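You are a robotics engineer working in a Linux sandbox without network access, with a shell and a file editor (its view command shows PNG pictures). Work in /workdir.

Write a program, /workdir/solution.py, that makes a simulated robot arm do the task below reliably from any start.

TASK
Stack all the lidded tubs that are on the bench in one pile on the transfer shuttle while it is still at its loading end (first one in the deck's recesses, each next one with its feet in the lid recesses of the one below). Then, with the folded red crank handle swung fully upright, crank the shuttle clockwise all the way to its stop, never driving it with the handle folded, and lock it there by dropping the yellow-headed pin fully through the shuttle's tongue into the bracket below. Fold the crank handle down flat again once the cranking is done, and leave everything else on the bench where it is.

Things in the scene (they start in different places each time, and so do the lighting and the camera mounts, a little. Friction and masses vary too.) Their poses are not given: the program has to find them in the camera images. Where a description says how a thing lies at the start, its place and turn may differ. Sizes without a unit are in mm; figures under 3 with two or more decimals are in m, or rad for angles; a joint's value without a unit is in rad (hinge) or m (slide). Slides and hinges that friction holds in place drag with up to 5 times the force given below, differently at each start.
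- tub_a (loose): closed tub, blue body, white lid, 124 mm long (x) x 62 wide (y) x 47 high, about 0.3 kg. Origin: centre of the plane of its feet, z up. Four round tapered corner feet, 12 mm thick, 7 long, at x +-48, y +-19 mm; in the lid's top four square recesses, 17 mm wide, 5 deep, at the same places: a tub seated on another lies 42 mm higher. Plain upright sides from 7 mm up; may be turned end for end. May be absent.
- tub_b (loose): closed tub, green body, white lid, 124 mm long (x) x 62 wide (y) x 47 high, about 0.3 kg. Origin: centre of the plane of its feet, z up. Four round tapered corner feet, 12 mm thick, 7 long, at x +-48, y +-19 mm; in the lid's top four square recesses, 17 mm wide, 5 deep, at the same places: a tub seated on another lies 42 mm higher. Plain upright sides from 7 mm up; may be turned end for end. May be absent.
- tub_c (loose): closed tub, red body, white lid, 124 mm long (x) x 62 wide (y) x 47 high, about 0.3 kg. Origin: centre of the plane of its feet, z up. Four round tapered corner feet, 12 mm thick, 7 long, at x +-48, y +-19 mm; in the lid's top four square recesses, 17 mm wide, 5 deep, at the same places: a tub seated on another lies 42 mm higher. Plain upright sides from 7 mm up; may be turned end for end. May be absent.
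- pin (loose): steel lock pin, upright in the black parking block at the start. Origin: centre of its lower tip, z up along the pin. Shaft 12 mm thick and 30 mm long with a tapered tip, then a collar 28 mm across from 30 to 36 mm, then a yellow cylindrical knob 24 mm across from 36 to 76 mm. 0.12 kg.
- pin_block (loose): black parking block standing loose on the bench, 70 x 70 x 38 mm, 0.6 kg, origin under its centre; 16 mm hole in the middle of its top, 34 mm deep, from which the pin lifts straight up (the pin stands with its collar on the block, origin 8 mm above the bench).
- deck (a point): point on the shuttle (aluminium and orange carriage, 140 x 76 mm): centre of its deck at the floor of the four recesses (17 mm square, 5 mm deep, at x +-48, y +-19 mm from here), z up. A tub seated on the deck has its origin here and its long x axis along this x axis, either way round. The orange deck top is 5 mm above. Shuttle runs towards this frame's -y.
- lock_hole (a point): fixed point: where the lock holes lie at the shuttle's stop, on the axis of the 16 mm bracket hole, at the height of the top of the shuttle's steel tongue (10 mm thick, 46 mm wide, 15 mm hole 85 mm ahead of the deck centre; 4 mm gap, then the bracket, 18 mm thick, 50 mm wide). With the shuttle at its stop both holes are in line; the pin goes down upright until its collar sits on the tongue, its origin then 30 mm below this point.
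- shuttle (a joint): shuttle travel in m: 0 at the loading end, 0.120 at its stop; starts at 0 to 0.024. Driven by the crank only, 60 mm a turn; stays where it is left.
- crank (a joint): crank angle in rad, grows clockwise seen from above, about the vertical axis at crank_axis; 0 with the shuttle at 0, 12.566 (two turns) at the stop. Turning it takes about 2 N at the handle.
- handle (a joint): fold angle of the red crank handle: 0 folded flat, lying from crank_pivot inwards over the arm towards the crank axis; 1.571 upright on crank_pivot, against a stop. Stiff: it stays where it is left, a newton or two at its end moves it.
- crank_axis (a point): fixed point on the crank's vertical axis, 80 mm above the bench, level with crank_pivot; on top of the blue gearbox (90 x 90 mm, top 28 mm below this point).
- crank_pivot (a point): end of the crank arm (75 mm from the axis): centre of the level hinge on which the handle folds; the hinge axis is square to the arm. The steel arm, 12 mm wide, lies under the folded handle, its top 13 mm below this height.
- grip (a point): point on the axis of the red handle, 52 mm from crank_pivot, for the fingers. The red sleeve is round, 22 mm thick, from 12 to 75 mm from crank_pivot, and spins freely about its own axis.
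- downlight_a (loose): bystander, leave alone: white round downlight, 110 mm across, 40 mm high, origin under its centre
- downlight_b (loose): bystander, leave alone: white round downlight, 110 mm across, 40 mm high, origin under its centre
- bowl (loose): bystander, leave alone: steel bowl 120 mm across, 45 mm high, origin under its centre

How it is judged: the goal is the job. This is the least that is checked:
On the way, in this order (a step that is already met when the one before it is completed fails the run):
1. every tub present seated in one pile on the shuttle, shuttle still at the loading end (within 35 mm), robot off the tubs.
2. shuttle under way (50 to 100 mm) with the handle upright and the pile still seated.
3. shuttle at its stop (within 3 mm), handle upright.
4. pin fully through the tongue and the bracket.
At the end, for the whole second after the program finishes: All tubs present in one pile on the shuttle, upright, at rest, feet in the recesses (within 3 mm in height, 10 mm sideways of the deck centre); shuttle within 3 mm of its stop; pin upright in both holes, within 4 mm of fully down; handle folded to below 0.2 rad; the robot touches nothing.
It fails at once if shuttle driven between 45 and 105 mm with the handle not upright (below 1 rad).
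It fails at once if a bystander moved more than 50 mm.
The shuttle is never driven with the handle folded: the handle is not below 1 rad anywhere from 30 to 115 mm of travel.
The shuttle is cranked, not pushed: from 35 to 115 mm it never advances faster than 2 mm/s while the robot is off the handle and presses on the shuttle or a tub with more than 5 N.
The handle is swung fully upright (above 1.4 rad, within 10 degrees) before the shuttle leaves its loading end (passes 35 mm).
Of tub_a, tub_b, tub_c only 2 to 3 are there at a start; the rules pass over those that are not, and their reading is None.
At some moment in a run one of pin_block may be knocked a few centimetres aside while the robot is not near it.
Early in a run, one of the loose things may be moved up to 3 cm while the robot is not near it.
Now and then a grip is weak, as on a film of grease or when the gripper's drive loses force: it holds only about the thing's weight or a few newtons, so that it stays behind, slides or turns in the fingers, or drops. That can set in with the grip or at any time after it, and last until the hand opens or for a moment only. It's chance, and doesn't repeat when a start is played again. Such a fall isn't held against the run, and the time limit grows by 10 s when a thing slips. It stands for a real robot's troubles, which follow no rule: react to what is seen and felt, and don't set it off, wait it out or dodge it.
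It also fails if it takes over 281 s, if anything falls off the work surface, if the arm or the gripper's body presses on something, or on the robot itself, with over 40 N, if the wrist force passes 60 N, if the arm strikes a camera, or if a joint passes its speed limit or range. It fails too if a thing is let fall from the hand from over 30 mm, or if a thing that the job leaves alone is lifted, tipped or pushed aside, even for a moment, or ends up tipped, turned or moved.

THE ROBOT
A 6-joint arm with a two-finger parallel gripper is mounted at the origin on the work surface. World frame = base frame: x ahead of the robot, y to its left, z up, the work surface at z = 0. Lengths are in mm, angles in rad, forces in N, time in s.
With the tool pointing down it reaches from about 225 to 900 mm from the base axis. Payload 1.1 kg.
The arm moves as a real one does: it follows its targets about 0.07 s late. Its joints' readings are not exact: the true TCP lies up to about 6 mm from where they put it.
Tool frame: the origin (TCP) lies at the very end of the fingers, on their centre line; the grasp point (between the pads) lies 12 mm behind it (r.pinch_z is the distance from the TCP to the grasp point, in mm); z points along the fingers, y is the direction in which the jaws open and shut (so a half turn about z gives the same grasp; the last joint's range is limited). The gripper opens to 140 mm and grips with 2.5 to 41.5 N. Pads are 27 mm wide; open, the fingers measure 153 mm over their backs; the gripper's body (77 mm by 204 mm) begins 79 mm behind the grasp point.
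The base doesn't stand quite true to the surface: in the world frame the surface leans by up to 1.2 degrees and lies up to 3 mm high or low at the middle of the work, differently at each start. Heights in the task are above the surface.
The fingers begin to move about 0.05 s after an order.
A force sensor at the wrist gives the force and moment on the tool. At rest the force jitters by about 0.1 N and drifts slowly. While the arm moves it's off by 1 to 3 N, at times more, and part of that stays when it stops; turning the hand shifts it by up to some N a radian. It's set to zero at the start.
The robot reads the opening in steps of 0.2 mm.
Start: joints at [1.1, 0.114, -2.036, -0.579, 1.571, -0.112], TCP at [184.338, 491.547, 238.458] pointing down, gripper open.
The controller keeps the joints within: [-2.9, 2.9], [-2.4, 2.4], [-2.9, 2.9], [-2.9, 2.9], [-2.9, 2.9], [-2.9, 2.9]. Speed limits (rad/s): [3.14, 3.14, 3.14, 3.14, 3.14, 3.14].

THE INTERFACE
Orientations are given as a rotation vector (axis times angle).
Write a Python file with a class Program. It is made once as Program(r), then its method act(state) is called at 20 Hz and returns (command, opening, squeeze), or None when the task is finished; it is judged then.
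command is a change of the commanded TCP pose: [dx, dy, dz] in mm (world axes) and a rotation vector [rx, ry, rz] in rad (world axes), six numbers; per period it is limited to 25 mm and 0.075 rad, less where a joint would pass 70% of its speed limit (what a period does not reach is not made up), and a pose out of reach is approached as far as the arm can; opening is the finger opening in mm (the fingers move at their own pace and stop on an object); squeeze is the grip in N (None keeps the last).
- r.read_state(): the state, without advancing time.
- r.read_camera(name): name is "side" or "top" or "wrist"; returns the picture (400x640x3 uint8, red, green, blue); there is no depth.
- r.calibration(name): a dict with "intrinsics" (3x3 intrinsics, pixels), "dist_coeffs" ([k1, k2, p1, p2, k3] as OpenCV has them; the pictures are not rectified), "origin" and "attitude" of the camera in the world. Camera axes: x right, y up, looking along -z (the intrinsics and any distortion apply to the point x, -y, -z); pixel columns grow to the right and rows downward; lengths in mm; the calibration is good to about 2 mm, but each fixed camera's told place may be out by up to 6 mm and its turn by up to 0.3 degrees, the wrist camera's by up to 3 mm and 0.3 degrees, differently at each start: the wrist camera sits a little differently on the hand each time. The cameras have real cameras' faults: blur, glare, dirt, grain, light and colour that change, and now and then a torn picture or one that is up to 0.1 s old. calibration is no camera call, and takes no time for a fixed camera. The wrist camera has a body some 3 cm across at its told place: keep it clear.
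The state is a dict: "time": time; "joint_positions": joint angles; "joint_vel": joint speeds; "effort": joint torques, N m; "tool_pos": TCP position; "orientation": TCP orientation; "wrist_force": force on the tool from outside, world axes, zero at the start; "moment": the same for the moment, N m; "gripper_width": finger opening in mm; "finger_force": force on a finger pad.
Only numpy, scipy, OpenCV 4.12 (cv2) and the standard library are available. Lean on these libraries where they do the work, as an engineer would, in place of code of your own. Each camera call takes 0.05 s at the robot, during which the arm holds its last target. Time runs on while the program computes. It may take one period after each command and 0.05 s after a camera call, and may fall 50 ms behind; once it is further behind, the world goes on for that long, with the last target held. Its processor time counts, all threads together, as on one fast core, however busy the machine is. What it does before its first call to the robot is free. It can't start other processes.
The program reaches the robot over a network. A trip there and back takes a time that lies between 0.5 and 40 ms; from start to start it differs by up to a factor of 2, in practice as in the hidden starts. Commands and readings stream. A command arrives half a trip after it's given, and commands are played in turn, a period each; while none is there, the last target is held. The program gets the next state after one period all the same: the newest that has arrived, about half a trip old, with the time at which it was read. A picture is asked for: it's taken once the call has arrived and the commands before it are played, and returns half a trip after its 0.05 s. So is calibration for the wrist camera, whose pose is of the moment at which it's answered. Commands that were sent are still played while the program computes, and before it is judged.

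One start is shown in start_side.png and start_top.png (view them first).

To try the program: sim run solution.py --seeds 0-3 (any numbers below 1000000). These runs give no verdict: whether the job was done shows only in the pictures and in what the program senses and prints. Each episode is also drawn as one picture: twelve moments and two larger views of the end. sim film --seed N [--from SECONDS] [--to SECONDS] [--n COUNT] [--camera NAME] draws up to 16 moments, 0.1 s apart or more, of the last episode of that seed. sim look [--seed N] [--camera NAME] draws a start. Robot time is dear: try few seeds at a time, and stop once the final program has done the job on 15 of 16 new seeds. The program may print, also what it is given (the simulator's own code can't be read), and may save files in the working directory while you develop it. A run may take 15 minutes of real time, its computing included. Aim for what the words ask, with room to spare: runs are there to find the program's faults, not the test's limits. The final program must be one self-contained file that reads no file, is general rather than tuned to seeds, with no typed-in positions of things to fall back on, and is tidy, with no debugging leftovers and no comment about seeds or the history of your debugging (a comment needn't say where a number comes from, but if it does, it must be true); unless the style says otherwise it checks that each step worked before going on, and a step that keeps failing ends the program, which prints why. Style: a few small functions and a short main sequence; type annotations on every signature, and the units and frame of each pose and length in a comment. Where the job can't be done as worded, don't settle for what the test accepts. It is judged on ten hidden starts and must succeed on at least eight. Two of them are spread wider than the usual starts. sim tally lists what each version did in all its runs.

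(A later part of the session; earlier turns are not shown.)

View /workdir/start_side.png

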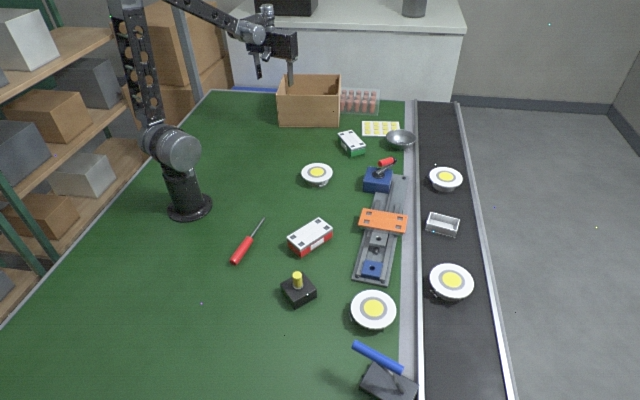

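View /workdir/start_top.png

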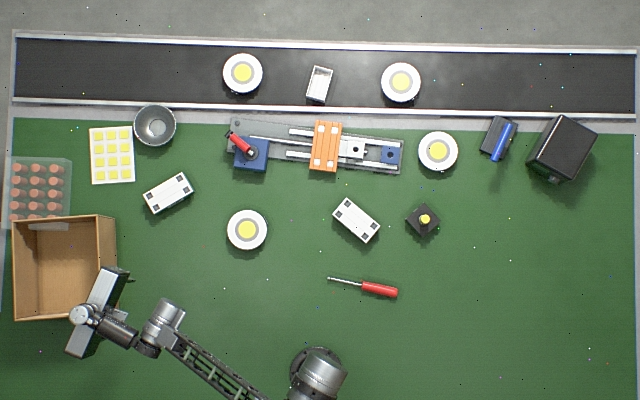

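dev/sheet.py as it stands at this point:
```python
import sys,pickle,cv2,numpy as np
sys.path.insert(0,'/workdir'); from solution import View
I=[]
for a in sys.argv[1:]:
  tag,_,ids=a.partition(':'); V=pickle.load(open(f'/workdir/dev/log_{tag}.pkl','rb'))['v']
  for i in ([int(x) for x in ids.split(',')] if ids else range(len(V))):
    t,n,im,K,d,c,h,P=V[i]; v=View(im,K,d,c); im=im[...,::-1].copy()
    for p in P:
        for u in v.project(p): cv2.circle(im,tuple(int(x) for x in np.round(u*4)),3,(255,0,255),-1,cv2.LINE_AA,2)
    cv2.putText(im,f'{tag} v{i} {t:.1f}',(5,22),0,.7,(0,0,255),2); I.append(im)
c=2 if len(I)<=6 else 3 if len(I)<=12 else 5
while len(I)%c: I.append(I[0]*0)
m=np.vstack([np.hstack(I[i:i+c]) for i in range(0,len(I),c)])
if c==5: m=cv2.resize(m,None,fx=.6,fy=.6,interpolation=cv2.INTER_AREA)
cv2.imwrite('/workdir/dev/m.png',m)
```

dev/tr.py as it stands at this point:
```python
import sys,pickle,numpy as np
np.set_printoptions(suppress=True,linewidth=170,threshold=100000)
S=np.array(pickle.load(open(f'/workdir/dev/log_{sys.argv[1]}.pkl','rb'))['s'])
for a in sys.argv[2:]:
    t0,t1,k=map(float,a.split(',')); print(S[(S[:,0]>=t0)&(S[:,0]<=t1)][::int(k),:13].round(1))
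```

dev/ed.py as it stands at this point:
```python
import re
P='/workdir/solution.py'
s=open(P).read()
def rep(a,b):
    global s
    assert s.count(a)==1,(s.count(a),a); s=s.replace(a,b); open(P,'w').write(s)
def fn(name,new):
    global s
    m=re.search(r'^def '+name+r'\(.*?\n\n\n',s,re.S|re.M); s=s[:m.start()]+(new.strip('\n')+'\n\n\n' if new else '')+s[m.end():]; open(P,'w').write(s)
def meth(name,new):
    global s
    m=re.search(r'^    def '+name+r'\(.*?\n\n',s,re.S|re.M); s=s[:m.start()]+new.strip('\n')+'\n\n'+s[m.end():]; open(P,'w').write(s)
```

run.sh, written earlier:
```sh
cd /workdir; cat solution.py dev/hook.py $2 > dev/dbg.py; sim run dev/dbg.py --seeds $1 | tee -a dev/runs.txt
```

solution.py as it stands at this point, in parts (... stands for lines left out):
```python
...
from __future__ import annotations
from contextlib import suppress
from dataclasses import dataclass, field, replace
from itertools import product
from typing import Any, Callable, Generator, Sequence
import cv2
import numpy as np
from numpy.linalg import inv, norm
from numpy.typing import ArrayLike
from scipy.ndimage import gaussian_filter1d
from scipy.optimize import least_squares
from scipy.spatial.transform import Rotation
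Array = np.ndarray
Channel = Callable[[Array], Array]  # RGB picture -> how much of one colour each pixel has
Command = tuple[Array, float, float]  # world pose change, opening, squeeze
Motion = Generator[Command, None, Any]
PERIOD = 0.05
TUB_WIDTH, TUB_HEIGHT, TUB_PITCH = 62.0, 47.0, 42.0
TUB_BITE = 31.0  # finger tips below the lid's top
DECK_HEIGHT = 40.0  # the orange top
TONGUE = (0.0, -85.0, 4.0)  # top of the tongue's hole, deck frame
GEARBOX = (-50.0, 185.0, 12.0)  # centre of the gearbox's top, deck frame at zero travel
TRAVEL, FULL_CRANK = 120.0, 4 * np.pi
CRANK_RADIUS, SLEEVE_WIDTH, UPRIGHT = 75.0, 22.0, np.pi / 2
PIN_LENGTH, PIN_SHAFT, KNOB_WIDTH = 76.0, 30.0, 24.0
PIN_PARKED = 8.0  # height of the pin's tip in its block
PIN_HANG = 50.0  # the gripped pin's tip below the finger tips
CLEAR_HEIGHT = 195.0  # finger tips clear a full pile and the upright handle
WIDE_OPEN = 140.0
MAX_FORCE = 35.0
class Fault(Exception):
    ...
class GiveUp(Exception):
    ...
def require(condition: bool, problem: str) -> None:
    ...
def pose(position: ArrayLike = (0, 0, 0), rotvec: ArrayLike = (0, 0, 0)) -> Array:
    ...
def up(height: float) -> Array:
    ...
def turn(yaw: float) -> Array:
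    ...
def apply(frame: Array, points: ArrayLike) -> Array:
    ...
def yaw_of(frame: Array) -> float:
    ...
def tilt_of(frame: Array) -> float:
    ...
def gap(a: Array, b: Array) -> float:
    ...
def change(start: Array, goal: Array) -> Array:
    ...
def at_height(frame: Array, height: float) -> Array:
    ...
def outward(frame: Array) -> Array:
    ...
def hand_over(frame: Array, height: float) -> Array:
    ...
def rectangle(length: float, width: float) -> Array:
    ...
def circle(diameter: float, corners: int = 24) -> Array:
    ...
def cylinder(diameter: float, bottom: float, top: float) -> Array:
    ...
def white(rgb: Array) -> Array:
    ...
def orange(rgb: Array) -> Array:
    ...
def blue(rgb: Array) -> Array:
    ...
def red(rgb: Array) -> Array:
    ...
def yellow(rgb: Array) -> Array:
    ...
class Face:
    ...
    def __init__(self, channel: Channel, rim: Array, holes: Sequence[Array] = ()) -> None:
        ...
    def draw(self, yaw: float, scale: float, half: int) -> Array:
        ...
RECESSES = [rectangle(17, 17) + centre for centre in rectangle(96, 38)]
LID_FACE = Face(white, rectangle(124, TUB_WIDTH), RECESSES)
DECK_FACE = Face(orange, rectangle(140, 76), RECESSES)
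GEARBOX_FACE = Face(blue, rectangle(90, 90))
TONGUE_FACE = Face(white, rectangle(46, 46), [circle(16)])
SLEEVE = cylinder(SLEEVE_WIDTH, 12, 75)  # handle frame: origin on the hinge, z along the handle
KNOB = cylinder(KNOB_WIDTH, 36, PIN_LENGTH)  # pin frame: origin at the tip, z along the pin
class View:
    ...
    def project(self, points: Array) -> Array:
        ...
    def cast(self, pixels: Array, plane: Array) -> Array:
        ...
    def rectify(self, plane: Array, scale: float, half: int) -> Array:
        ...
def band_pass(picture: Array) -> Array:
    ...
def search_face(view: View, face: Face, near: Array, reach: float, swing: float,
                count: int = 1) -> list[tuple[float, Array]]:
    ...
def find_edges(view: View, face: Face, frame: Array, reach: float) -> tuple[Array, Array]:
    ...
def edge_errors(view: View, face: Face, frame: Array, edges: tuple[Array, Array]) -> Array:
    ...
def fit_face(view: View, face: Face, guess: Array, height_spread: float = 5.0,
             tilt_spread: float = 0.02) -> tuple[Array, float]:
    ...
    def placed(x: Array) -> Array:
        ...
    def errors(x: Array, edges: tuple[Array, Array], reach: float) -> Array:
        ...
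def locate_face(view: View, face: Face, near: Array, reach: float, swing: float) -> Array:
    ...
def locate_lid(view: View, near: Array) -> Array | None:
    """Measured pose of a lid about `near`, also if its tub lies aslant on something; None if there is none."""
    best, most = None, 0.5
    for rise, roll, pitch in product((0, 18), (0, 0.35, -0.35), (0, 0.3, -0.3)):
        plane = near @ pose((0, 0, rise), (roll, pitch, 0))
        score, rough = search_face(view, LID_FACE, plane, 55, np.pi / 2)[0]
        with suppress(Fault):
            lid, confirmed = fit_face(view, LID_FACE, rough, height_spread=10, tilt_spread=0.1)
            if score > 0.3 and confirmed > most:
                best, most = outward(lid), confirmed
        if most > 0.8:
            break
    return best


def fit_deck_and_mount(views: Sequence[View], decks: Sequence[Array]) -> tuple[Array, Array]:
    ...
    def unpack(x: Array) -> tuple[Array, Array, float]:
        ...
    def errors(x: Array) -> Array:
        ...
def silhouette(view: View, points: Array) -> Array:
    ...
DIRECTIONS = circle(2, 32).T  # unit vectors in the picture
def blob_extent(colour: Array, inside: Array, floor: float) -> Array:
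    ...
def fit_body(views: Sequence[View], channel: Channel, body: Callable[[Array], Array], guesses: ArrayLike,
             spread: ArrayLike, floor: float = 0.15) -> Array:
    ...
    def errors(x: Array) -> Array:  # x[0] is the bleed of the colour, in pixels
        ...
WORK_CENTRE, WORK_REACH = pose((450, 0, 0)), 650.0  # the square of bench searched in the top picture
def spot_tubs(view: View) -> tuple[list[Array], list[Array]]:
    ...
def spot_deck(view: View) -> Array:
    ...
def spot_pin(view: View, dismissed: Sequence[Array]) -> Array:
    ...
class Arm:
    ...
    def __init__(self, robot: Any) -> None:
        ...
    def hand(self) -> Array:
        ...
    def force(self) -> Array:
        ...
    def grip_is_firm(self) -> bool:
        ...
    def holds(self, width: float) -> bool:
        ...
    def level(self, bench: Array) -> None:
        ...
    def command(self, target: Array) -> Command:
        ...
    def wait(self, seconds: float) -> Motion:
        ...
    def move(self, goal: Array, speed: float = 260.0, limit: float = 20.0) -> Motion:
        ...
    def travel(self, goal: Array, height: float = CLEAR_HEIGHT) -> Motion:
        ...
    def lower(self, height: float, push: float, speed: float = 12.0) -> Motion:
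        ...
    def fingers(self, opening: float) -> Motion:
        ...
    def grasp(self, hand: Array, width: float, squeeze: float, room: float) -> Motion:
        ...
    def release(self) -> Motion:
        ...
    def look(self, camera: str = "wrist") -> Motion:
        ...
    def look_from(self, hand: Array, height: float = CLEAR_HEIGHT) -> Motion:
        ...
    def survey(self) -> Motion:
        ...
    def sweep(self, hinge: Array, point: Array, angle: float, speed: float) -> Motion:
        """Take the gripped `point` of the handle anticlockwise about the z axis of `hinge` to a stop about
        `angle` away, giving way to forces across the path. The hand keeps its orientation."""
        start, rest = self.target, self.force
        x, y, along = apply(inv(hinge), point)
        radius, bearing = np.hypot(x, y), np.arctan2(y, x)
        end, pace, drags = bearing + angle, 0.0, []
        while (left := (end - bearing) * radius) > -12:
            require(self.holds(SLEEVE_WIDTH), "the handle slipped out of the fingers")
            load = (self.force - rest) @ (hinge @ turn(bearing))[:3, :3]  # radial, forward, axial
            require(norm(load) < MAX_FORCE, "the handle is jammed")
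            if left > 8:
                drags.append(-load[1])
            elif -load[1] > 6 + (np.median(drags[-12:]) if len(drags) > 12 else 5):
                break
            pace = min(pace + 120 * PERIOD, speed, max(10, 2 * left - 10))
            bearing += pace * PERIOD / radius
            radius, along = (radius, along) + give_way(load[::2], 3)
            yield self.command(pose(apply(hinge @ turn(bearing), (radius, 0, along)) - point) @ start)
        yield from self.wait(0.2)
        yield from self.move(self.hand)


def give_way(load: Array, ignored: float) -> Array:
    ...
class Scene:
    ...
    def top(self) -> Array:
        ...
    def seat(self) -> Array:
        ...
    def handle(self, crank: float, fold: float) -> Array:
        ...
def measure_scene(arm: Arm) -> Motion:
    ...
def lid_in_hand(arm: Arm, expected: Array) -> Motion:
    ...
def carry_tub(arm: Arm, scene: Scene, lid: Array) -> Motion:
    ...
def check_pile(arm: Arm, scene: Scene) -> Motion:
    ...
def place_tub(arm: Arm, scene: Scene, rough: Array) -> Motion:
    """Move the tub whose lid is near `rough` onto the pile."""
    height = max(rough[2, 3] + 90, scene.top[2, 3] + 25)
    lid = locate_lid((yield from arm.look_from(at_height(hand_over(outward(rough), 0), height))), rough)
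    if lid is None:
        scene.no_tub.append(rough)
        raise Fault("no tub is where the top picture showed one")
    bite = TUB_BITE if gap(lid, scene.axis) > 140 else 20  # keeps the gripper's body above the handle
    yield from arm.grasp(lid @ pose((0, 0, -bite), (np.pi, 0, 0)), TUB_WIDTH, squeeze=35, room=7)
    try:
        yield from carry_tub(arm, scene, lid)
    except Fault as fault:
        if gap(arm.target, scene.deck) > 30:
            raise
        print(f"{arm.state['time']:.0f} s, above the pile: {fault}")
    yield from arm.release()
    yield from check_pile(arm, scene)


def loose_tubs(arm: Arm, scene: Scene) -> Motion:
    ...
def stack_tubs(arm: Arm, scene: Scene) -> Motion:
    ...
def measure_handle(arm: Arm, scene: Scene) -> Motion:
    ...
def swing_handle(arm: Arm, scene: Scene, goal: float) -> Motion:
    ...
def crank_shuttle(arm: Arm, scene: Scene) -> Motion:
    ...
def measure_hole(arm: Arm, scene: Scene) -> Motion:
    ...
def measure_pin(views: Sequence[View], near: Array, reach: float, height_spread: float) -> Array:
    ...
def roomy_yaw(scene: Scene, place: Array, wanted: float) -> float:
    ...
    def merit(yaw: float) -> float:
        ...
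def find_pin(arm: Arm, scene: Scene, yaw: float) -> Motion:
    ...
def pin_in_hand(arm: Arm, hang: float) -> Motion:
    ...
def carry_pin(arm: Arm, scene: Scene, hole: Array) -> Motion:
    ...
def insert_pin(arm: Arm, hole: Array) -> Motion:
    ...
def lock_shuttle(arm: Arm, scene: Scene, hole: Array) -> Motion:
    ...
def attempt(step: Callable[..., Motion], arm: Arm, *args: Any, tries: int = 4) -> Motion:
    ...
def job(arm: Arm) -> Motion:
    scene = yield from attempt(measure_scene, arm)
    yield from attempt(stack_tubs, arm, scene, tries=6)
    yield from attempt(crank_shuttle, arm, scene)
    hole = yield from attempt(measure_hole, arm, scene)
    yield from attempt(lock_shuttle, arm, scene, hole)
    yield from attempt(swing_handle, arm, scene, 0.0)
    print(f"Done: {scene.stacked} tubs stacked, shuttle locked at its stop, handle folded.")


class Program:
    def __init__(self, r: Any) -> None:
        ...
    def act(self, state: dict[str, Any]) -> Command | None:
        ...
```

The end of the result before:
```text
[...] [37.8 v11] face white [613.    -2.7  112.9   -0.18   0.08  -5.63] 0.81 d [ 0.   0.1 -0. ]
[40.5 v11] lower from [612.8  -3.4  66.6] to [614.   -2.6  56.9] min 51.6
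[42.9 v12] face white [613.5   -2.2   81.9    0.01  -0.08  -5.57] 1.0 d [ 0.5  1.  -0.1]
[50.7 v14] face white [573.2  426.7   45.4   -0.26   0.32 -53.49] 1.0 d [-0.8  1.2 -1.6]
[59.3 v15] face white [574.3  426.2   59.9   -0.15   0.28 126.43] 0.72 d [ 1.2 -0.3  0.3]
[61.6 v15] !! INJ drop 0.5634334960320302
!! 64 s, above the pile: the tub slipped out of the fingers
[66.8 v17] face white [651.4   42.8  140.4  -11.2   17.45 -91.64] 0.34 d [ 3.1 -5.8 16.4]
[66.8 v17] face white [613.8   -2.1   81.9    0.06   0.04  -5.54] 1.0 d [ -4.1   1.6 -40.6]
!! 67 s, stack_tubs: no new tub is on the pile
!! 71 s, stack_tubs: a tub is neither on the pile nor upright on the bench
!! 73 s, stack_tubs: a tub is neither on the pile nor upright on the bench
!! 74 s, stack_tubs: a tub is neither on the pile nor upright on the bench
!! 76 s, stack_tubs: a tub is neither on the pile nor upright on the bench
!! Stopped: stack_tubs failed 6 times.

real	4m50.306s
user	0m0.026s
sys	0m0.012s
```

```bash
cd /workdir; python3 dev/sheet.py 68433:18,14 94035:36,18 66504:36,15; python3 dev/tr.py 94035 145,158,10
```

View /workdir/dev/m.png

```text
[[145.  649.3  95.2 118.5 653.6 104.2 120.5   1.9   0.8   3.8  21.5  34.9   0. ]
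 [145.5 623.4  68.7 118.6 631.4  74.1 120.4   2.5  -2.2   3.5  21.5  34.9   0. ]
 [146.  587.9  57.8 119.1 597.2  58.6 120.1   1.7  -4.2   4.8  21.5  35.    0. ]
 [146.5 551.6  65.4 119.7 559.5  61.5 119.7   0.5  -1.6   3.8  21.5  34.9   0. ]
 [147.  523.6  89.7 119.7 528.4  82.2 119.4   0.2  -1.6  -0.7  21.5  34.9   0. ]
 [147.5 510.7 124.6 119.3 511.2 114.6 119.1   2.4  -1.   -5.7  21.5  34.9   0. ]
 [148.  516.5 161.2 118.3 511.9 151.6 118.8   0.2  -1.3  -2.7  21.5  34.9   0. ]
 [148.5 539.1 190.7 118.3 531.2 184.1 119.3   0.   -1.3   0.2  23.6   0.7   0. ]
 [149.  573.1 205.6 118.3 562.7 203.2 119.4   0.3  -2.8   1.8  23.6   1.3   0. ]
 [149.5 610.  202.2 118.3 598.9 206.2 119.3   0.6  -0.4  -0.4  23.6   0.    0. ]
 [150.  640.7 181.4 118.3 632.7 188.7 119.9  -0.6  -0.5  -0.9  23.6   0.    0. ]
 [150.5 657.6 148.4 118.3 653.9 158.3 120.1  -0.7  -0.1  -0.2  23.6   0.    0. ]
 [151.  656.3 111.3 118.3 657.8 121.4 119.7  -0.7   0.5  -0.7  23.6   0.    0. ]
 [151.5 637.3  79.4 118.3 643.3  87.3 120.    0.3  -0.1  -0.8  23.6   0.    0. ]
 [152.  605.3  60.7 118.3 614.2  64.3 119.7   0.1   0.4  -0.1  23.6   0.    0. ]
 [152.5 568.2  59.8 118.3 577.6  58.1 119.3  -0.3   0.3   0.1  23.6   0.    0. ]
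 [153.  535.3  76.9 118.3 542.6  70.7 118.9  -0.4  -0.4  -0.6  23.6   0.    0. ]
 [153.5 516.9 102.4 118.3 518.9  97.1 118.7   0.1  -0.6  -0.   23.6   0.    0. ]
 [154.  512.9 114.1 118.3 512.8 112.1 118.6  -0.5  -0.2  -0.3  23.6   0.    0. ]
 [154.5 511.8 119.2 118.3 511.3 118.  118.6  -0.1  -0.3  -0.5  23.6   0.    0. ]
 [155.  511.1 124.2 118.3 510.1 122.9 118.6  -0.1  -0.2  -0.8  23.6   0.    0. ]
 [155.5 510.7 129.2 118.3 510.1 128.  118.7  -0.3  -0.3  -0.6  23.6   0.    0. ]
 [156.  510.7 134.2 118.3 509.9 133.  118.6  -0.2  -0.3  -0.4  23.6   0.    0. ]
 [156.5 510.9 137.7 118.3 510.1 137.8 118.6  -0.2   0.2  -0.3  23.6   0.    0. ]
 [157.  511.  137.9 118.8 510.1 138.1 118.6  -0.2  -0.   -0.2  32.2   0.   39.6]
 [157.5 510.9 137.9 148.2 508.8 137.9 124.6  -0.4  -0.6  -1.7  39.6   0.   39.6]]
```

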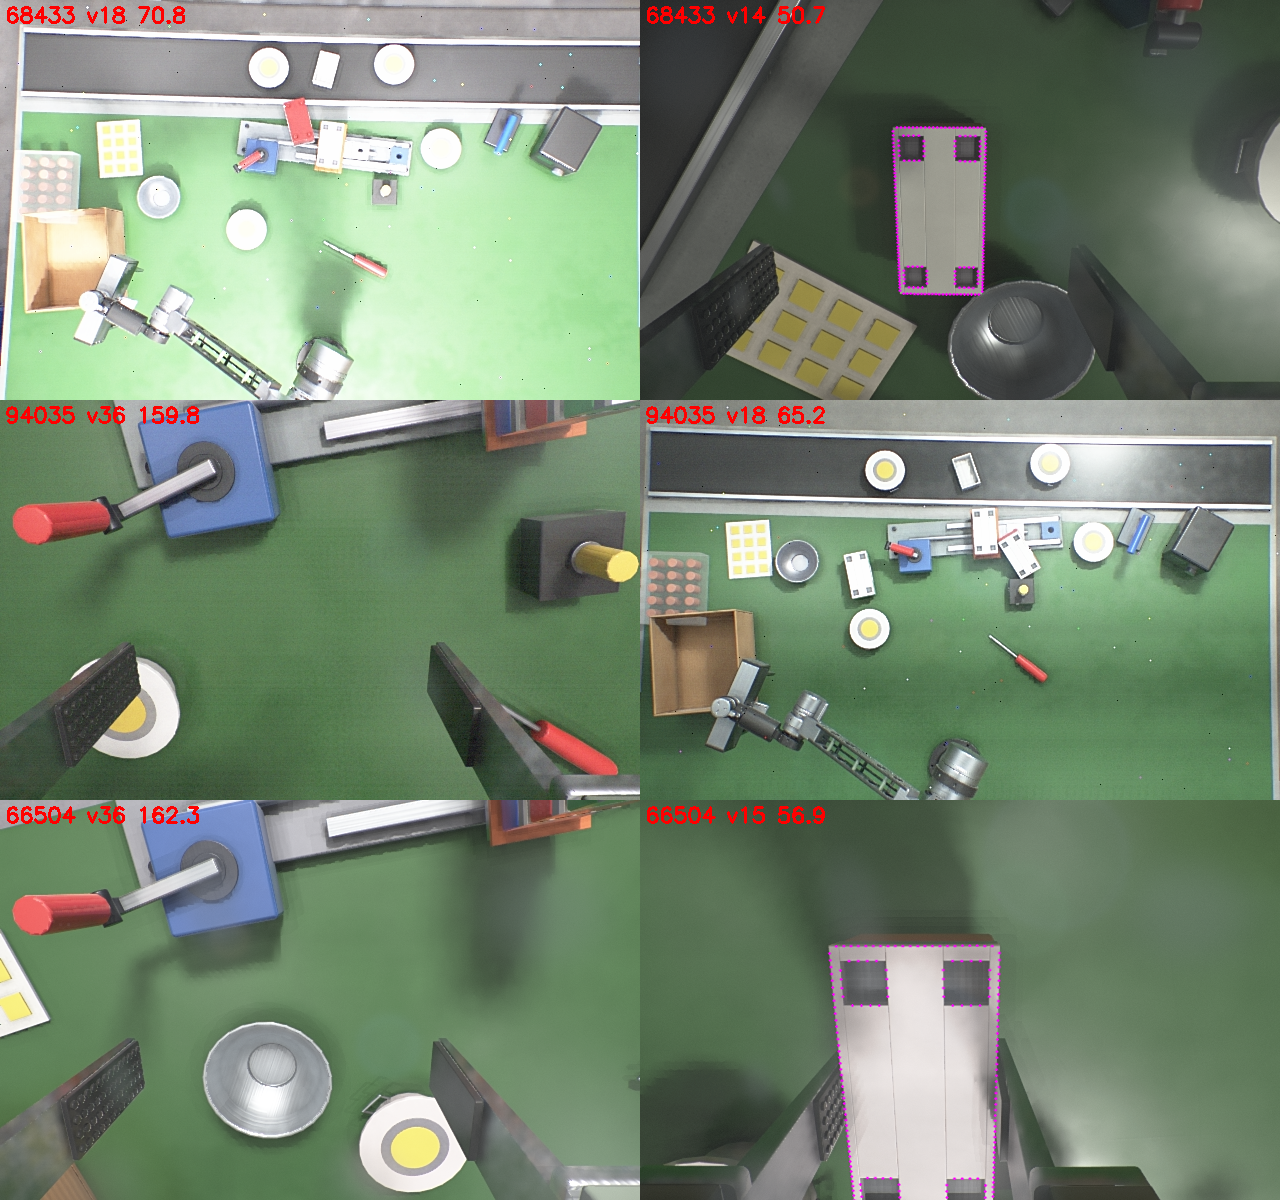

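```bash
cd /workdir/dev; cat > e6.py <<'E'
from ed import *
rep('require(self.holds(SLEEVE_WIDTH), "the handle slipped out of the fingers")','require(self.holds(SLEEVE_WIDTH) and self.grip_is_firm, "the grip on the handle gave way")')
rep('attempt(crank_shuttle, arm, scene)','attempt(crank_shuttle, arm, scene, tries=6)')
fn('outward','''
def outward(frame: Array, slack: float = 0.0) -> Array:
    """The frame or its half turn, whichever points x ahead and so spares the last joint; `slack` favours the frame."""
    ahead = np.arctan2(frame[1, 3], frame[0, 3]) / 2
    return frame if np.cos(yaw_of(frame) - ahead) >= -np.sin(slack) else frame @ turn(np.pi)
''')
rep('outward(lid), confirmed','outward(lid, slack=0.2), confirmed')
rep('''    height = max(rough[2, 3] + 90, scene.top[2, 3] + 25)
''','''    rough, height = outward(rough), max(rough[2, 3] + 90, scene.top[2, 3] + 25)
''')
rep('hand_over(outward(rough), 0)','hand_over(rough, 0)')
E
python3 e6.py; cat > inj.py <<'E'

_N={}
def _n(k): _N[k]=_N.get(k,0)+1; return _N[k]
_sw=Arm.sweep
def _s(self,*a,**k):
    n=_n('sweep')
    for i,c in enumerate(_sw(self,*a,**k)):
        if (n==2 and i>90) or (n==4 and i>30): c=(c[0],0,2.5)
        yield c
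Arm.sweep=_s
_ip=insert_pin
def insert_pin(arm,hole): return _ip(arm,hole@pose((0,6,0)))
_cp=carry_pin
def carry_pin(*a):
    n=_n('pin')
    for c in _cp(*a): yield (c[0],0,2.5) if n==1 else c
E
time bash run.sh 18,26 dev/inj.py; for t in $(ls -t log_*.txt | head -2); do echo $t; sed -n '/body red/,$p' $t | cut -c1-110; done; sed -n '/^# -* arm/,$p' ../solution.py
```

```text
seed 18: ran (199.18 s, 1.65 s of it while the program computed)
  peaks (forces smoothed over 0.04 s; joint_speed as a share of its limit): {'wrist_N': 17.7, 'joint_speed': 0.46}
  printed:
    tag 68433
    79 s, crank_shuttle: the grip on the handle gave way
    127 s, lock_shuttle: the grip on the pin is weak
    180 s, swing_handle: the grip on the handle gave way
    Done: 2 tubs stacked, shuttle locked at its stop, handle folded.
seed 26: ran (192.18 s, 1.55 s of it while the program computed)
  peaks (forces smoothed over 0.04 s; joint_speed as a share of its limit): {'wrist_N': 16.64, 'joint_speed': 0.47}
  printed:
    tag 24816
    77 s, crank_shuttle: the grip on the handle gave way
    120 s, lock_shuttle: the grip on the pin is weak
    174 s, swing_handle: the grip on the handle gave way
    Done: 2 tubs stacked, shuttle locked at its stop, handle folded.
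seed 18 drawn, picture: /workdir/pics/film_21_18.png
seed 26 drawn, picture: /workdir/pics/film_21_26.png
2 run
log_68433.txt
[55.0 v15] body red [0.854 0.06 ] hand [606.3 337.3 196.6]
[69.3 v17] body red [0.869 1.579] hand [616.6 334.9 196.6]
!! 79 s, crank_shuttle: the grip on the handle gave way
[84.3 v19] body red [5.193 1.563] hand [441.4 155.2 195.8]
[103.9 v21] body red [12.566  1.571] hand [498.7 313.9 196.3]
[106.5 v22] face white [ 603.5  -113.3   124.     -0.07   -0.04   -5.62] 1.0 d [-0.1 -0.4  0. ]
[109.8 v23] face white [ 595.   -198.6    44.     -0.      0.    -95.83] 0.98 d [2.4 1.1 0. ]
[118.0 v25] body yellow [ 490.975 -160.26     8.   ] hand [ 451.1 -173.8  196. ]
[119.6 v26] body yellow [ 490.788 -160.529    8.715] hand [ 491.6 -159.7  105.6]
[123.7 v26] WEAK 2.5 23.985 [ 491. -160.   62.]
[124.4 v27] body yellow [51.305] hand [ 491.1 -159.7   74.1]
[126.7 v27] lower from [ 490.8 -160.5   72.7] to [ 491.2 -160.    59.8] min 58.7
!! 127 s, lock_shuttle: the grip on the pin is weak
[126.7 v27] WEAK end 57 23.985
[135.7 v29] body yellow [ 490.223 -158.991    8.   ] hand [ 451.3 -173.9  196.1]
[137.3 v30] body yellow [ 490.098 -159.3      7.972] hand [ 490.8 -158.4  105.6]
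[142.1 v31] body yellow [50.978] hand [ 490.4 -158.4   73.4]
[146.0 v32] body yellow [51.185] hand [ 595.2 -197.9  128.9]
[148.3 v32] lower from [ 600.9 -199.2  105.2] to [ 602.2 -198.8   95. ] min 56.2
[148.7 v33] body yellow [50.356] hand [ 601.2 -198.4   95. ]
[151.2 v33] lower from [ 600.6 -202.1  104.4] to [ 601.9 -201.9   95. ] min 55.4
[151.5 v34] body yellow [49.605] hand [ 600.9 -201.4   95. ]
[154.0 v34] lower from [ 603.4 -200.9  103.6] to [ 604.7 -200.7   95. ] min 54.6
[154.3 v35] body yellow [49.616] hand [ 603.6 -200.2   95. ]
[156.8 v35] lower from [ 603.7 -197.9  103.6] to [ 605.  -197.6   95. ] min 54.6
[157.1 v36] body yellow [50.792] hand [ 603.9 -197.1   95. ]
[159.7 v36] lower from [ 601.2 -196.2  104.8] to [ 602.5 -195.9   95. ] min 55.8
[160.0 v37] body yellow [51.101] hand [ 601.4 -195.4   95. ]
[165.0 v37] lower from [ 598.5 -197.4  105.1] to [ 596.7 -197.2   65.1] min 56.1
[165.3 v38] body yellow [51.448] hand [ 596.1 -196.8   65.2]
[169.8 v40] body yellow [ 595.652 -197.474   14.643] hand [ 675.3 -205.4  155.4]
[174.0 v42] body red [12.566  1.571] hand [497.5 313.  196. ]
!! 180 s, swing_handle: the grip on the handle gave way
[184.7 v44] body red [12.568  0.811] hand [497.8 313.2 196.3]
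[197.6 v46] body red [12.567  0.003] hand [498.2 313.4 196.3]
!! Done: 2 tubs stacked, shuttle locked at its stop, handle folded.
log_24816.txt
[53.5 v15] body red [2.467 0.127] hand [467.7 222.1 195.3]
[67.1 v17] body red [2.472 1.559] hand [472.5 226.6 195. ]
!! 77 s, crank_shuttle: the grip on the handle gave way
[80.9 v19] body red [6.822 1.584] hand [492.4 278.  195.6]
[98.2 v21] body red [12.574  1.572] hand [443.1 247.2 195.1]
[100.5 v22] face white [ 610.7  -158.7   124.1    -0.24    0.1     3.05] 0.97 d [-0.  -0.2  0.1]
[103.6 v23] face white [ 614.6 -244.6   44.    -0.     0.   -87. ] 0.98 d [1.8 1.4 0. ]
[111.6 v25] body yellow [ 495.487 -152.594    8.   ] hand [ 439.9 -154.3  195.1]
[113.2 v26] body yellow [ 495.202 -152.719    8.989] hand [ 495.7 -152.3  104.7]
[117.3 v26] WEAK 2.5 23.985 [ 495. -153.   57.]
[120.3 v27] lower from [ 495.2 -152.7   73. ] to [ 495.7 -152.7   59.1] min 59.0
!! 120 s, lock_shuttle: the grip on the pin is weak
[120.3 v27] WEAK end 57 23.985
[129.3 v29] body yellow [ 495.626 -151.865    8.   ] hand [ 440.1 -152.1  195.2]
[130.9 v30] body yellow [ 495.319 -152.008    8.345] hand [ 495.8 -151.6  104.6]
[139.1 v32] body yellow [51.292] hand [ 614.5 -244.3  127.7]
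[141.4 v32] lower from [ 620.6 -244.3  105.3] to [ 622.  -244.5   94.9] min 56.3
[141.8 v33] body yellow [51.381] hand [ 621.3 -244.2   94.9]
[144.3 v33] lower from [ 620.8 -247.3  105.4] to [ 622.1 -247.7   95. ] min 56.4
[144.7 v34] body yellow [51.506] hand [ 621.4 -247.3   95. ]
[147.2 v34] lower from [ 623.3 -245.6  105.5] to [ 624.6 -245.9   95. ] min 56.5
[147.5 v35] body yellow [51.414] hand [ 623.9 -245.6   95. ]
[150.0 v35] lower from [ 623.1 -242.6  105.4] to [ 624.5 -242.8   95. ] min 56.4
[150.4 v36] body yellow [51.456] hand [ 623.8 -242.4   95. ]
[152.9 v36] lower from [ 620.5 -241.3  105.5] to [ 621.9 -241.7   94.9] min 56.5
[153.3 v37] body yellow [51.47] hand [ 621.1 -241.3   94.9]
[158.2 v37] lower from [ 618.  -242.9  105.5] to [ 616.5 -243.5   65.1] min 56.5
[158.6 v38] body yellow [51.213] hand [ 616.2 -243.3   65.2]
[163.1 v40] body yellow [ 615.77  -243.89    15.766] hand [ 694.9 -240.3  154.6]
[167.3 v42] body red [12.574  1.573] hand [442.5 246.7 194.7]
!! 174 s, swing_handle: the grip on the handle gave way
[178.0 v44] body red [12.575  0.766] hand [442.8 247.  195.1]
[190.6 v46] body red [12.577 -0.   ] hand [443.  247.  195.1]
!! Done: 2 tubs stacked, shuttle locked at its stop, handle folded.
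# ---------------------------------------------------------------- arm

class Arm:
    """Motions, as generators of one command a period, and readings in the bench frame."""

    def __init__(self, robot: Any) -> None:
        self.robot = robot
        self.state = robot.read_state()
        self.bench = np.eye(4)  # the bench frame in the world
        self.mount = np.eye(4)  # the true wrist camera in the frame of the told one
        self.target = self.home = self.hand
        self.opening, self.squeeze = WIDE_OPEN, 20.0

    @property
    def hand(self) -> Array:
        return inv(self.bench) @ pose(self.state["tool_pos"], self.state["orientation"])

    @property
    def force(self) -> Array:
        return self.state["wrist_force"] @ self.bench[:3, :3]

    @property
    def grip_is_firm(self) -> bool:
        return self.state["finger_force"] > 0.75 * self.squeeze

    def holds(self, width: float) -> bool:
        return abs(self.state["gripper_width"] - width) < 4

    def level(self, bench: Array) -> None:
        """Make `bench`, given in the present bench frame, the new bench frame."""
        self.bench, self.target, self.home = self.bench @ bench, inv(bench) @ self.target, inv(bench) @ self.home

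    def command(self, target: Array) -> Command:
        step = change(self.bench @ self.target, self.bench @ target)
        self.target = target
        return step, self.opening, self.squeeze

    def wait(self, seconds: float) -> Motion:
        for _ in range(round(seconds / PERIOD)):
            yield self.command(self.target)

    def move(self, goal: Array, speed: float = 260.0, limit: float = 20.0) -> Motion:
        """Go straight to `goal` at a mean `speed`, never turning the hand's x past the direction to the base.
        Back off if the force grows by more than `limit`."""
        start, rest = self.target, self.force
        shift, spin = goal[:3, 3] - start[:3, 3], yaw_of(goal) - yaw_of(start)
        lean = change(turn(spin) @ start, goal)[3:]
        seconds = max(norm(shift) / speed, np.sqrt(norm(shift) / 300), (abs(spin) + norm(lean)) / 0.85, 0.2)
        passed = [start]
        for share in (1 - np.cos(np.linspace(0, np.pi, int(seconds / PERIOD) + 2)[1:])) / 2:
            if norm(self.force - rest) > limit and norm(self.force) > norm(rest):
                yield from (self.command(earlier) for earlier in passed[-2:-9:-1])
                raise Fault("the hand ran into something")
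            target = pose(rotvec=share * lean) @ turn(share * spin) @ start
            target[:3, 3] = start[:3, 3] + share * shift
            passed.append(target)
            yield self.command(target)

    def travel(self, goal: Array, height: float = CLEAR_HEIGHT) -> Motion:
        """Go to `goal` with the finger tips at `height` or more on the way."""
        if gap(self.target, goal) > 1 or norm(change(self.target, goal)[3:]) > 0.02:
            for end in (self.target, goal):
                if end[2, 3] < height - 1:
                    yield from self.move(at_height(end, height))
        yield from self.move(goal)

    def lower(self, height: float, push: float, speed: float = 12.0) -> Motion:
        """Sink, giving way sideways, until held up by `push` or down at `height`."""
        yield from self.wait(0.25)
        rest = self.force
        while self.target[2, 3] > height and (load := self.force - rest)[2] < push:
            yield self.command(pose((*give_way(load[:2], 1.5), -speed * PERIOD)) @ self.target)
        yield from self.wait(0.15)
        yield from self.move(at_height(self.target, self.hand[2, 3] - 0.3))

    def fingers(self, opening: float) -> Motion:
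        """Move the fingers and wait until they stand still."""
        self.opening, before = opening, np.inf
        yield from self.wait(0.15)
        for _ in range(30):
            if abs(self.state["gripper_width"] - before) < 0.5:
                break
            before = self.state["gripper_width"]
            yield from self.wait(0.15)

    def grasp(self, hand: Array, width: float, squeeze: float, room: float) -> Motion:
        """Come down to `hand` with `room` beside each pad and close on a thing `width` thick."""
        self.squeeze = squeeze
        yield from self.fingers(width + 2 * room)
        yield from self.travel(hand @ up(-45), self.target[2, 3])
        yield from self.wait(0.2)
        yield from self.move(hand, speed=24, limit=8)
        yield from self.fingers(0)
        require(self.holds(width), "the fingers missed what they were to grip")

    def release(self) -> Motion:
        """Let go, with the fingers opened only a little, and rise clear."""
        if self.opening == 0:
            yield from self.fingers(min(self.state["gripper_width"] + 16, WIDE_OPEN))
        yield from self.move(self.target @ up(-50))

    def look(self, camera: str = "wrist") -> Motion:
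        """Return a View taken at rest: the median of three pictures, against grain and tearing."""
        yield from self.wait(0.35)
        a, b, c = (self.robot.read_camera(camera) for _ in range(3))
        image = np.float32(np.clip(a, np.minimum(b, c), np.maximum(b, c)))
        told = self.robot.calibration(camera)
        frame = inv(self.bench) @ pose(told["origin"], told["attitude"]) @ pose(rotvec=(np.pi, 0, 0))
        return View(image, told["intrinsics"], told["dist_coeffs"], frame @ self.mount if camera == "wrist" else frame)

    def look_from(self, hand: Array, height: float = CLEAR_HEIGHT) -> Motion:
        """Travel to `hand` and return the wrist camera's View between wide open fingers."""
        yield from self.travel(hand, height)
        if self.opening != WIDE_OPEN:
            yield from self.fingers(WIDE_OPEN)
        view = yield from self.look()
        if norm(change(self.target, self.hand) * (1, 1, 1, 150, 150, 150)) > 5:
            self.target = self.hand  # the controller cut a command short
        return view

    def survey(self) -> Motion:
        """Return the top camera's View with the arm out of the way."""
        yield from self.travel(self.home, self.home[2, 3])
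        return (yield from self.look("top"))

    def sweep(self, hinge: Array, point: Array, angle: float, speed: float) -> Motion:
        """Take the gripped `point` of the handle anticlockwise about the z axis of `hinge` to a stop about
        `angle` away, giving way to forces across the path. The hand keeps its orientation."""
        start, rest = self.target, self.force
        x, y, along = apply(inv(hinge), point)
        radius, bearing = np.hypot(x, y), np.arctan2(y, x)
        end, pace, drags = bearing + angle, 0.0, []
        while (left := (end - bearing) * radius) > -12:
            require(self.holds(SLEEVE_WIDTH) and self.grip_is_firm, "the grip on the handle gave way")
            load = (self.force - rest) @ (hinge @ turn(bearing))[:3, :3]  # radial, forward, axial
            require(norm(load) < MAX_FORCE, "the handle is jammed")
            if left > 8:
                drags.append(-load[1])
            elif -load[1] > 6 + (np.median(drags[-12:]) if len(drags) > 12 else 5):
                break
            pace = min(pace + 120 * PERIOD, speed, max(10, 2 * left - 10))
            bearing += pace * PERIOD / radius
            radius, along = (radius, along) + give_way(load[::2], 3)
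            yield self.command(pose(apply(hinge @ turn(bearing), (radius, 0, along)) - point) @ start)
        yield from self.wait(0.2)
        yield from self.move(self.hand)


def give_way(load: Array, ignored: float) -> Array:
    """One period's shift along the part of `load` that exceeds `ignored`."""
    return 0.6 * PERIOD * (load - np.clip(load, -ignored, ignored))


# ---------------------------------------------------------------- the job

@dataclass
class Scene:
    """What has been measured so far."""
    deck: Array  # the deck's top; the shuttle runs towards its -y
    axis: Array  # crank_axis, with the deck's orientation
    crank: float  # crank angle, clockwise from zero travel
    tubs: int  # there are at least this many
    fold: float = 0.0  # handle angle, from flat
    loose: list[Array] = field(default_factory=list)  # rough poses of the lids still on the bench
    no_tub: list[Array] = field(default_factory=list)  # where the wrist camera has found no lid
    stacked: int = 0
    no_pin: list[Array] = field(default_factory=list)  # where the wrist camera has found no pin
    pin: Array | None = None  # the pin's tip, once the pin has been let go in the tongue

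    @property
    def top(self) -> Array:
        """Nominal pose of the pile's top face."""
        return self.deck @ up(self.stacked * TUB_PITCH)

    @property
    def seat(self) -> Array:
        """Nominal pose of the next tub's lid."""
        return self.top @ up(TUB_PITCH)

    def handle(self, crank: float, fold: float) -> Array:
        """Handle frame: origin at crank_pivot, z along the handle, y along its hinge."""
        return self.axis @ turn(np.pi - crank) @ pose((CRANK_RADIUS, 0, 0), (0, fold - UPRIGHT, 0))


def measure_scene(arm: Arm) -> Motion:
    """Find shuttle and tubs, calibrate the wrist camera on the deck, level the frame; return the Scene."""
    overview = yield from arm.survey()
    rough, lids = spot_deck(overview), spot_tubs(overview)[0]
    views = []
    for yaw in (1.3, 0.0, -1.3):
        views.append((yield from arm.look_from(hand_over(rough @ turn(yaw), 80), 0 if views else CLEAR_HEIGHT)))
    deck, mount = fit_deck_and_mount(views, [locate_face(view, DECK_FACE, rough, 35, 0.15) for view in views])
    level_deck = at_height(pose(deck[:3, 3]) @ turn(yaw_of(deck)), DECK_HEIGHT)
    bench = deck @ inv(level_deck)
    require(tilt_of(bench) < 0.05, "the deck does not look level")
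    arm.mount = arm.mount @ mount
    arm.level(bench)

    nominal = level_deck @ pose(GEARBOX)
    view = yield from arm.look_from(hand_over(nominal @ pose((-65, 25, 0)), 110), 160)
    rough = search_face(view, GEARBOX_FACE, nominal, 40, 0)[0][1]
    gearbox, confirmed = fit_face(view, GEARBOX_FACE, rough, tilt_spread=0)
    require(confirmed > 0.4, "the gearbox is not beside the shuttle")
    across, travelled, _ = apply(inv(nominal), gearbox[:3, 3])
    return Scene(level_deck, nominal @ pose((across, travelled, 28)), travelled / TRAVEL * FULL_CRANK,
                 tubs=max(len(lids), 2), loose=[inv(bench) @ lid for lid in lids])


def lid_in_hand(arm: Arm, expected: Array) -> Motion:
    """Return the held tub's lid pose in the hand frame, given where it should be in that frame."""
    view = yield from arm.look()
    require(arm.holds(TUB_WIDTH), "the tub slipped out of the fingers")
    lid, confirmed = fit_face(view, LID_FACE, arm.hand @ expected)
    held = inv(arm.hand) @ lid
    slip = inv(expected) @ held
    require(confirmed > 0.3 and norm(slip[:3, 3]) < 7 and tilt_of(slip) < 0.1, "the tub slid in the fingers")
    return held


def carry_tub(arm: Arm, scene: Scene, lid: Array) -> Motion:
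    """Lift the gripped tub, whose lid is at `lid`, onto the pile. If it slides, set it down where it is."""
    grasp, held = arm.target, inv(arm.hand) @ lid
    try:
        yield from arm.move(up(14) @ grasp, speed=35)
        held = yield from lid_in_hand(arm, held)
        require(arm.grip_is_firm, "the grip on the tub is weak")
        above = up(30) @ scene.seat @ inv(held)
        near_crank = apply(inv(scene.deck), lid[:3, 3])[1] > 100
        yield from arm.travel(above, max(above[2, 3], 155 if near_crank else 122))
        held = yield from lid_in_hand(arm, held)
        yield from arm.move(up(10) @ scene.seat @ inv(held), speed=28, limit=10)
    except Fault:
        if arm.holds(TUB_WIDTH):
            yield from arm.lower(min(grasp[2, 3], scene.top[2, 3]), push=5, speed=25)
        raise
    yield from arm.lower(arm.target[2, 3] - 15, push=8)


def check_pile(arm: Arm, scene: Scene) -> Motion:
    """Count a tub that is newly seated on the pile; one that lies there unseated is the next to be picked."""
    view = yield from arm.look_from(hand_over(scene.seat, 60), scene.seat[2, 3] + 60)
    lid = locate_lid(view, scene.seat)
    require(lid is not None and lid[2, 3] > scene.seat[2, 3] - 20, "no new tub is on the pile")
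    miss = inv(scene.seat) @ lid
    if norm(miss[:2, 3]) > 7 or abs(miss[2, 3]) > 3 or tilt_of(miss) > 0.035:
        scene.loose = [lid]
        raise Fault("the tub is not seated")
    scene.stacked += 1


def place_tub(arm: Arm, scene: Scene, rough: Array) -> Motion:
    """Move the tub whose lid is near `rough` onto the pile."""
    rough, height = outward(rough), max(rough[2, 3] + 90, scene.top[2, 3] + 25)
    lid = locate_lid((yield from arm.look_from(at_height(hand_over(rough, 0), height))), rough)
    if lid is None:
        scene.no_tub.append(rough)
        raise Fault("no tub is where the top picture showed one")
    bite = TUB_BITE if gap(lid, scene.axis) > 140 else 20  # keeps the gripper's body above the handle
    yield from arm.grasp(lid @ pose((0, 0, -bite), (np.pi, 0, 0)), TUB_WIDTH, squeeze=35, room=7)
    try:
        yield from carry_tub(arm, scene, lid)
    except Fault as fault:
        if gap(arm.target, scene.deck) > 30:
            raise
        print(f"{arm.state['time']:.0f} s, above the pile: {fault}")
    yield from arm.release()
    yield from check_pile(arm, scene)


def loose_tubs(arm: Arm, scene: Scene) -> Motion:
    """Return the rough poses of the lids that are not on the pile."""
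    sure, doubtful = spot_tubs((yield from arm.survey()))
    unchecked = [lid for lid in doubtful if all(gap(lid, place) > 20 for place in scene.no_tub)]
    return [lid for lid in sure + unchecked if gap(lid, scene.deck) > 55]


def stack_tubs(arm: Arm, scene: Scene) -> Motion:
    """Stack every tub, the nearest first: later the pile would be in the way of the gripper's body."""
    lids, scene.loose = scene.loose, []
    while lids := lids or (yield from loose_tubs(arm, scene)):
        lids.sort(key=lambda lid: gap(lid, scene.deck))
        yield from place_tub(arm, scene, lids.pop(0))
    require(scene.stacked >= scene.tubs, "a tub is neither on the pile nor upright on the bench")


def measure_handle(arm: Arm, scene: Scene) -> Motion:
    """Update the crank and fold angles from wrist pictures taken on either side of the handle."""
    middle = outward(scene.handle(scene.crank, UPRIGHT) @ pose((-25, 0, 0)))
    views = []
    for side in (-70, 110):
        views.append((yield from arm.look_from(at_height(hand_over(middle @ pose((-45, side, 0)), 0), CLEAR_HEIGHT))))
    guesses = [(scene.crank + more, fold) for more in np.linspace(-0.75, 0.75, 11) for fold in np.linspace(0, UPRIGHT, 8)]
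    scene.crank, fold = fit_body(views, red, lambda x: apply(scene.handle(*x), SLEEVE), guesses, (0.3, 0.5))
    scene.fold = float(np.clip(fold, 0, UPRIGHT))


def swing_handle(arm: Arm, scene: Scene, goal: float) -> Motion:
    """Swing the handle to the stop at fold angle `goal`; its end pivots between the pads."""
    yield from measure_handle(arm, scene)
    if abs(scene.fold - goal) < 0.1:
        return
    tip = apply(scene.handle(scene.crank, scene.fold), (0, 0, 70))
    pivot = scene.handle(scene.crank, UPRIGHT)
    yield from arm.grasp(hand_over(pose(tip) @ turn(yaw_of(outward(pivot))), -11), SLEEVE_WIDTH, squeeze=18, room=10)
    hinge = pivot @ pose(rotvec=(np.copysign(np.pi / 2, scene.fold - goal), 0, 0))
    yield from arm.sweep(hinge, tip, abs(goal - scene.fold), speed=40)
    yield from arm.release()
    yield from measure_handle(arm, scene)
    require(abs(scene.fold - goal) < 0.1, f"the handle stands at {scene.fold:.2f} rad")


def crank_shuttle(arm: Arm, scene: Scene) -> Motion:
    """Raise the handle if it is not upright, and crank the shuttle against its stop."""
    yield from swing_handle(arm, scene, UPRIGHT)
    grip = apply(scene.handle(scene.crank, scene.fold), (0, 0, 52))
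    hand = hand_over(pose(grip) @ turn(yaw_of(scene.deck)), -14)
    yield from arm.travel(at_height(hand, CLEAR_HEIGHT))
    yield from arm.grasp(hand, SLEEVE_WIDTH, squeeze=35, room=10)
    for command in arm.sweep(scene.axis @ pose(rotvec=(np.pi, 0, 0)), grip, FULL_CRANK - scene.crank, speed=75):
        x, y, _ = apply(inv(scene.axis @ turn(np.pi - scene.crank)), arm.hand[:3, 3])
        scene.crank -= np.arctan2(y, x)
        yield command
    yield from arm.release()
    yield from measure_handle(arm, scene)
    require(abs(scene.crank - FULL_CRANK) < 0.12, "the crank is not at its stop")


def measure_hole(arm: Arm, scene: Scene) -> Motion:
    """Check that the pile arrived whole at the stop; return the pose of the tongue's hole, x away from the pile."""
    scene.deck = scene.axis @ up(-28) @ inv(pose(GEARBOX)) @ pose((0, -TRAVEL, 0))
    view = yield from arm.look_from(hand_over(scene.top, 70))
    miss = inv(scene.top) @ locate_face(view, LID_FACE, scene.top, 30, 0.2)
    require(norm(miss[:3, 3]) < 9, "the pile is not at the shuttle's stop")
    nominal = scene.deck @ pose(TONGUE) @ turn(-np.pi / 2)
    view = yield from arm.look_from(hand_over(nominal, 40))
    with suppress(Fault):
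        hole, confirmed = fit_face(view, TONGUE_FACE, nominal, height_spread=0, tilt_spread=0)
        if confirmed > 0.4 and gap(hole, nominal) < 5:
            return pose(hole[:3, 3]) @ turn(yaw_of(nominal))
    return nominal  # glare hides the bare steel: go by the measured deck and gearbox


def measure_pin(views: Sequence[View], near: Array, reach: float, height_spread: float) -> Array:
    """Position of the tip of the upright pin that stands within `reach` of `near`."""
    steps = np.arange(-reach, reach + 1, 12)
    guesses = [near[:3, 3] + (x, y, 0) for x in steps for y in steps]
    return fit_body(views, yellow, lambda tip: KNOB + tip, guesses, (20, 20, height_spread))


def roomy_yaw(scene: Scene, place: Array, wanted: float) -> float:
    """Hand yaw at `place`, near `wanted`, that keeps the gripper's body off the pile and the handle."""
    obstacles = np.r_[apply(scene.top, LID_FACE.points), apply(scene.handle(scene.crank, scene.fold), SLEEVE)]

    def merit(yaw: float) -> float:
        local = apply(inv(pose(place[:3, 3]) @ turn(yaw)), obstacles)[:, :2]
        return min((np.abs(local) - (39, 102)).max(axis=1).min(), 25) - abs(yaw - wanted)

    return max(np.arctan2(place[1, 3], place[0, 3]) + np.linspace(-1.8, 1.8, 37), key=merit)


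def find_pin(arm: Arm, scene: Scene, yaw: float) -> Motion:
    """Return the pose of the parked pin's tip, turned as near to `yaw` as there is room for the hand."""
    pin = spot_pin((yield from arm.survey()), scene.no_pin)
    overhead = hand_over(pin @ turn(roomy_yaw(scene, pin, yaw)) @ pose((-45, 0, 0)), 0)
    far = yield from arm.look_from(at_height(overhead, CLEAR_HEIGHT))
    try:
        pin = pose(measure_pin([far], pin, 48, 0))
    except Fault:
        scene.no_pin.append(pin)
        raise Fault("no upright pin is where the top picture showed one") from None
    facing = turn(roomy_yaw(scene, pin, yaw))
    near = yield from arm.look_from(hand_over(pin @ facing, PIN_LENGTH + 20))
    return pose(measure_pin([far, near], pin, 0, 1)) @ facing


def pin_in_hand(arm: Arm, hang: float) -> Motion:
    """Return how far the held pin's tip is below the finger tips, or the last known `hang` if the picture is unclear."""
    view = yield from arm.look()
    require(arm.holds(KNOB_WIDTH), "the pin slipped out of the fingers")
    guesses = [(PIN_HANG + slide,) for slide in range(-18, 25, 6)]
    with suppress(Fault):
        hang = fit_body([view], yellow, lambda x: KNOB + apply(arm.hand, (0, 0, x[0])), guesses, (10,), floor=0.3)[0]
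    return hang


def carry_pin(arm: Arm, scene: Scene, hole: Array) -> Motion:
    """Take the gripped pin low round the handle and the pile to above the hole; on a fault, put it back."""
    grasp, height = arm.target, 128.0
    x, y, _ = apply(inv(scene.deck), grasp[:3, 3])
    corners = [(min(x, -180), y, 0)] * int(y > 250) + [(-140, TONGUE[1], 0)] * int(y > -70)  # deck frame
    try:
        yield from arm.move(up(14) @ grasp, speed=35)
        hang = yield from pin_in_hand(arm, PIN_HANG)
        require(hang < PIN_HANG + 9 and arm.grip_is_firm, "the grip on the pin is weak")
        for corner in corners:
            place = pose(apply(scene.deck, corner)) @ turn(yaw_of(grasp))
            yield from arm.travel(at_height(hand_over(place, 0), height), height)
        yield from arm.travel(at_height(hand_over(hole, 0), height), height)
    except Fault:
        if arm.holds(KNOB_WIDTH):
            yield from arm.travel(at_height(grasp, arm.target[2, 3]), CLEAR_HEIGHT + PIN_HANG)
            yield from arm.lower(grasp[2, 3], push=5)
        raise


def insert_pin(arm: Arm, hole: Array) -> Motion:
    """Lower the held pin until its collar sits on the tongue, feeling round the hole if the tip catches."""
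    hang, bottom = (yield from pin_in_hand(arm, PIN_HANG)), hole[2, 3] - PIN_SHAFT
    for x, y in [(0, 0), *circle(6, 6)]:
        above = hand_over(hole @ pose((x, y, 0)), hang + 10)
        yield from arm.travel(above, above[2, 3])
        yield from arm.lower(bottom + hang - 9, push=7)
        if not arm.holds(KNOB_WIDTH):
            return
        hang = yield from pin_in_hand(arm, hang)
        if arm.hand[2, 3] - hang < bottom + 9:
            return
    raise GiveUp("the pin does not go into the holes")


def lock_shuttle(arm: Arm, scene: Scene, hole: Array) -> Motion:
    """Put the pin through the tongue into the bracket and check from two sides that it is fully down."""
    pin = scene.pin
    if pin is None:
        pin = yield from find_pin(arm, scene, yaw_of(hole))
    yield from arm.grasp(hand_over(pin, PIN_HANG), KNOB_WIDTH, squeeze=35, room=10)
    yield from carry_pin(arm, scene, hole)
    yield from insert_pin(arm, hole)
    yield from arm.release()
    scene.pin, views = hole @ up(-PIN_SHAFT), []
    for side in (-40, 80):
        views.append((yield from arm.look_from(hand_over(hole @ pose((0, side, 0)), 110), hole[2, 3] + 110)))
    scene.pin = pose(measure_pin(views, scene.pin, 0, 10)) @ turn(yaw_of(hole))
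    require(abs(scene.pin[2, 3] - hole[2, 3] + PIN_SHAFT) < 5, "the pin is not fully down")


def attempt(step: Callable[..., Motion], arm: Arm, *args: Any, tries: int = 4) -> Motion:
    """Run a step until it works and return its result."""
    for _ in range(tries):
        try:
            return (yield from step(arm, *args))
        except Fault as fault:
            print(f"{arm.state['time']:.0f} s, {step.__name__}: {fault}")
        yield from arm.release()
    raise GiveUp(f"{step.__name__} failed {tries} times")


def job(arm: Arm) -> Motion:
    scene = yield from attempt(measure_scene, arm)
    yield from attempt(stack_tubs, arm, scene, tries=6)
    yield from attempt(crank_shuttle, arm, scene, tries=6)
    hole = yield from attempt(measure_hole, arm, scene)
    yield from attempt(lock_shuttle, arm, scene, hole)
    yield from attempt(swing_handle, arm, scene, 0.0)
    print(f"Done: {scene.stacked} tubs stacked, shuttle locked at its stop, handle folded.")


class Program:
    def __init__(self, r: Any) -> None:
        cv2.setNumThreads(1)
        self.arm = Arm(r)
        self.commands = job(self.arm)

    def act(self, state: dict[str, Any]) -> Command | None:
        self.arm.state = state
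        try:
            return next(self.commands, None)
        except (Fault, GiveUp) as reason:
            print(f"Stopped: {reason}.")
            return None

real	4m55.890s
user	0m0.030s
sys	0m0.002s
```

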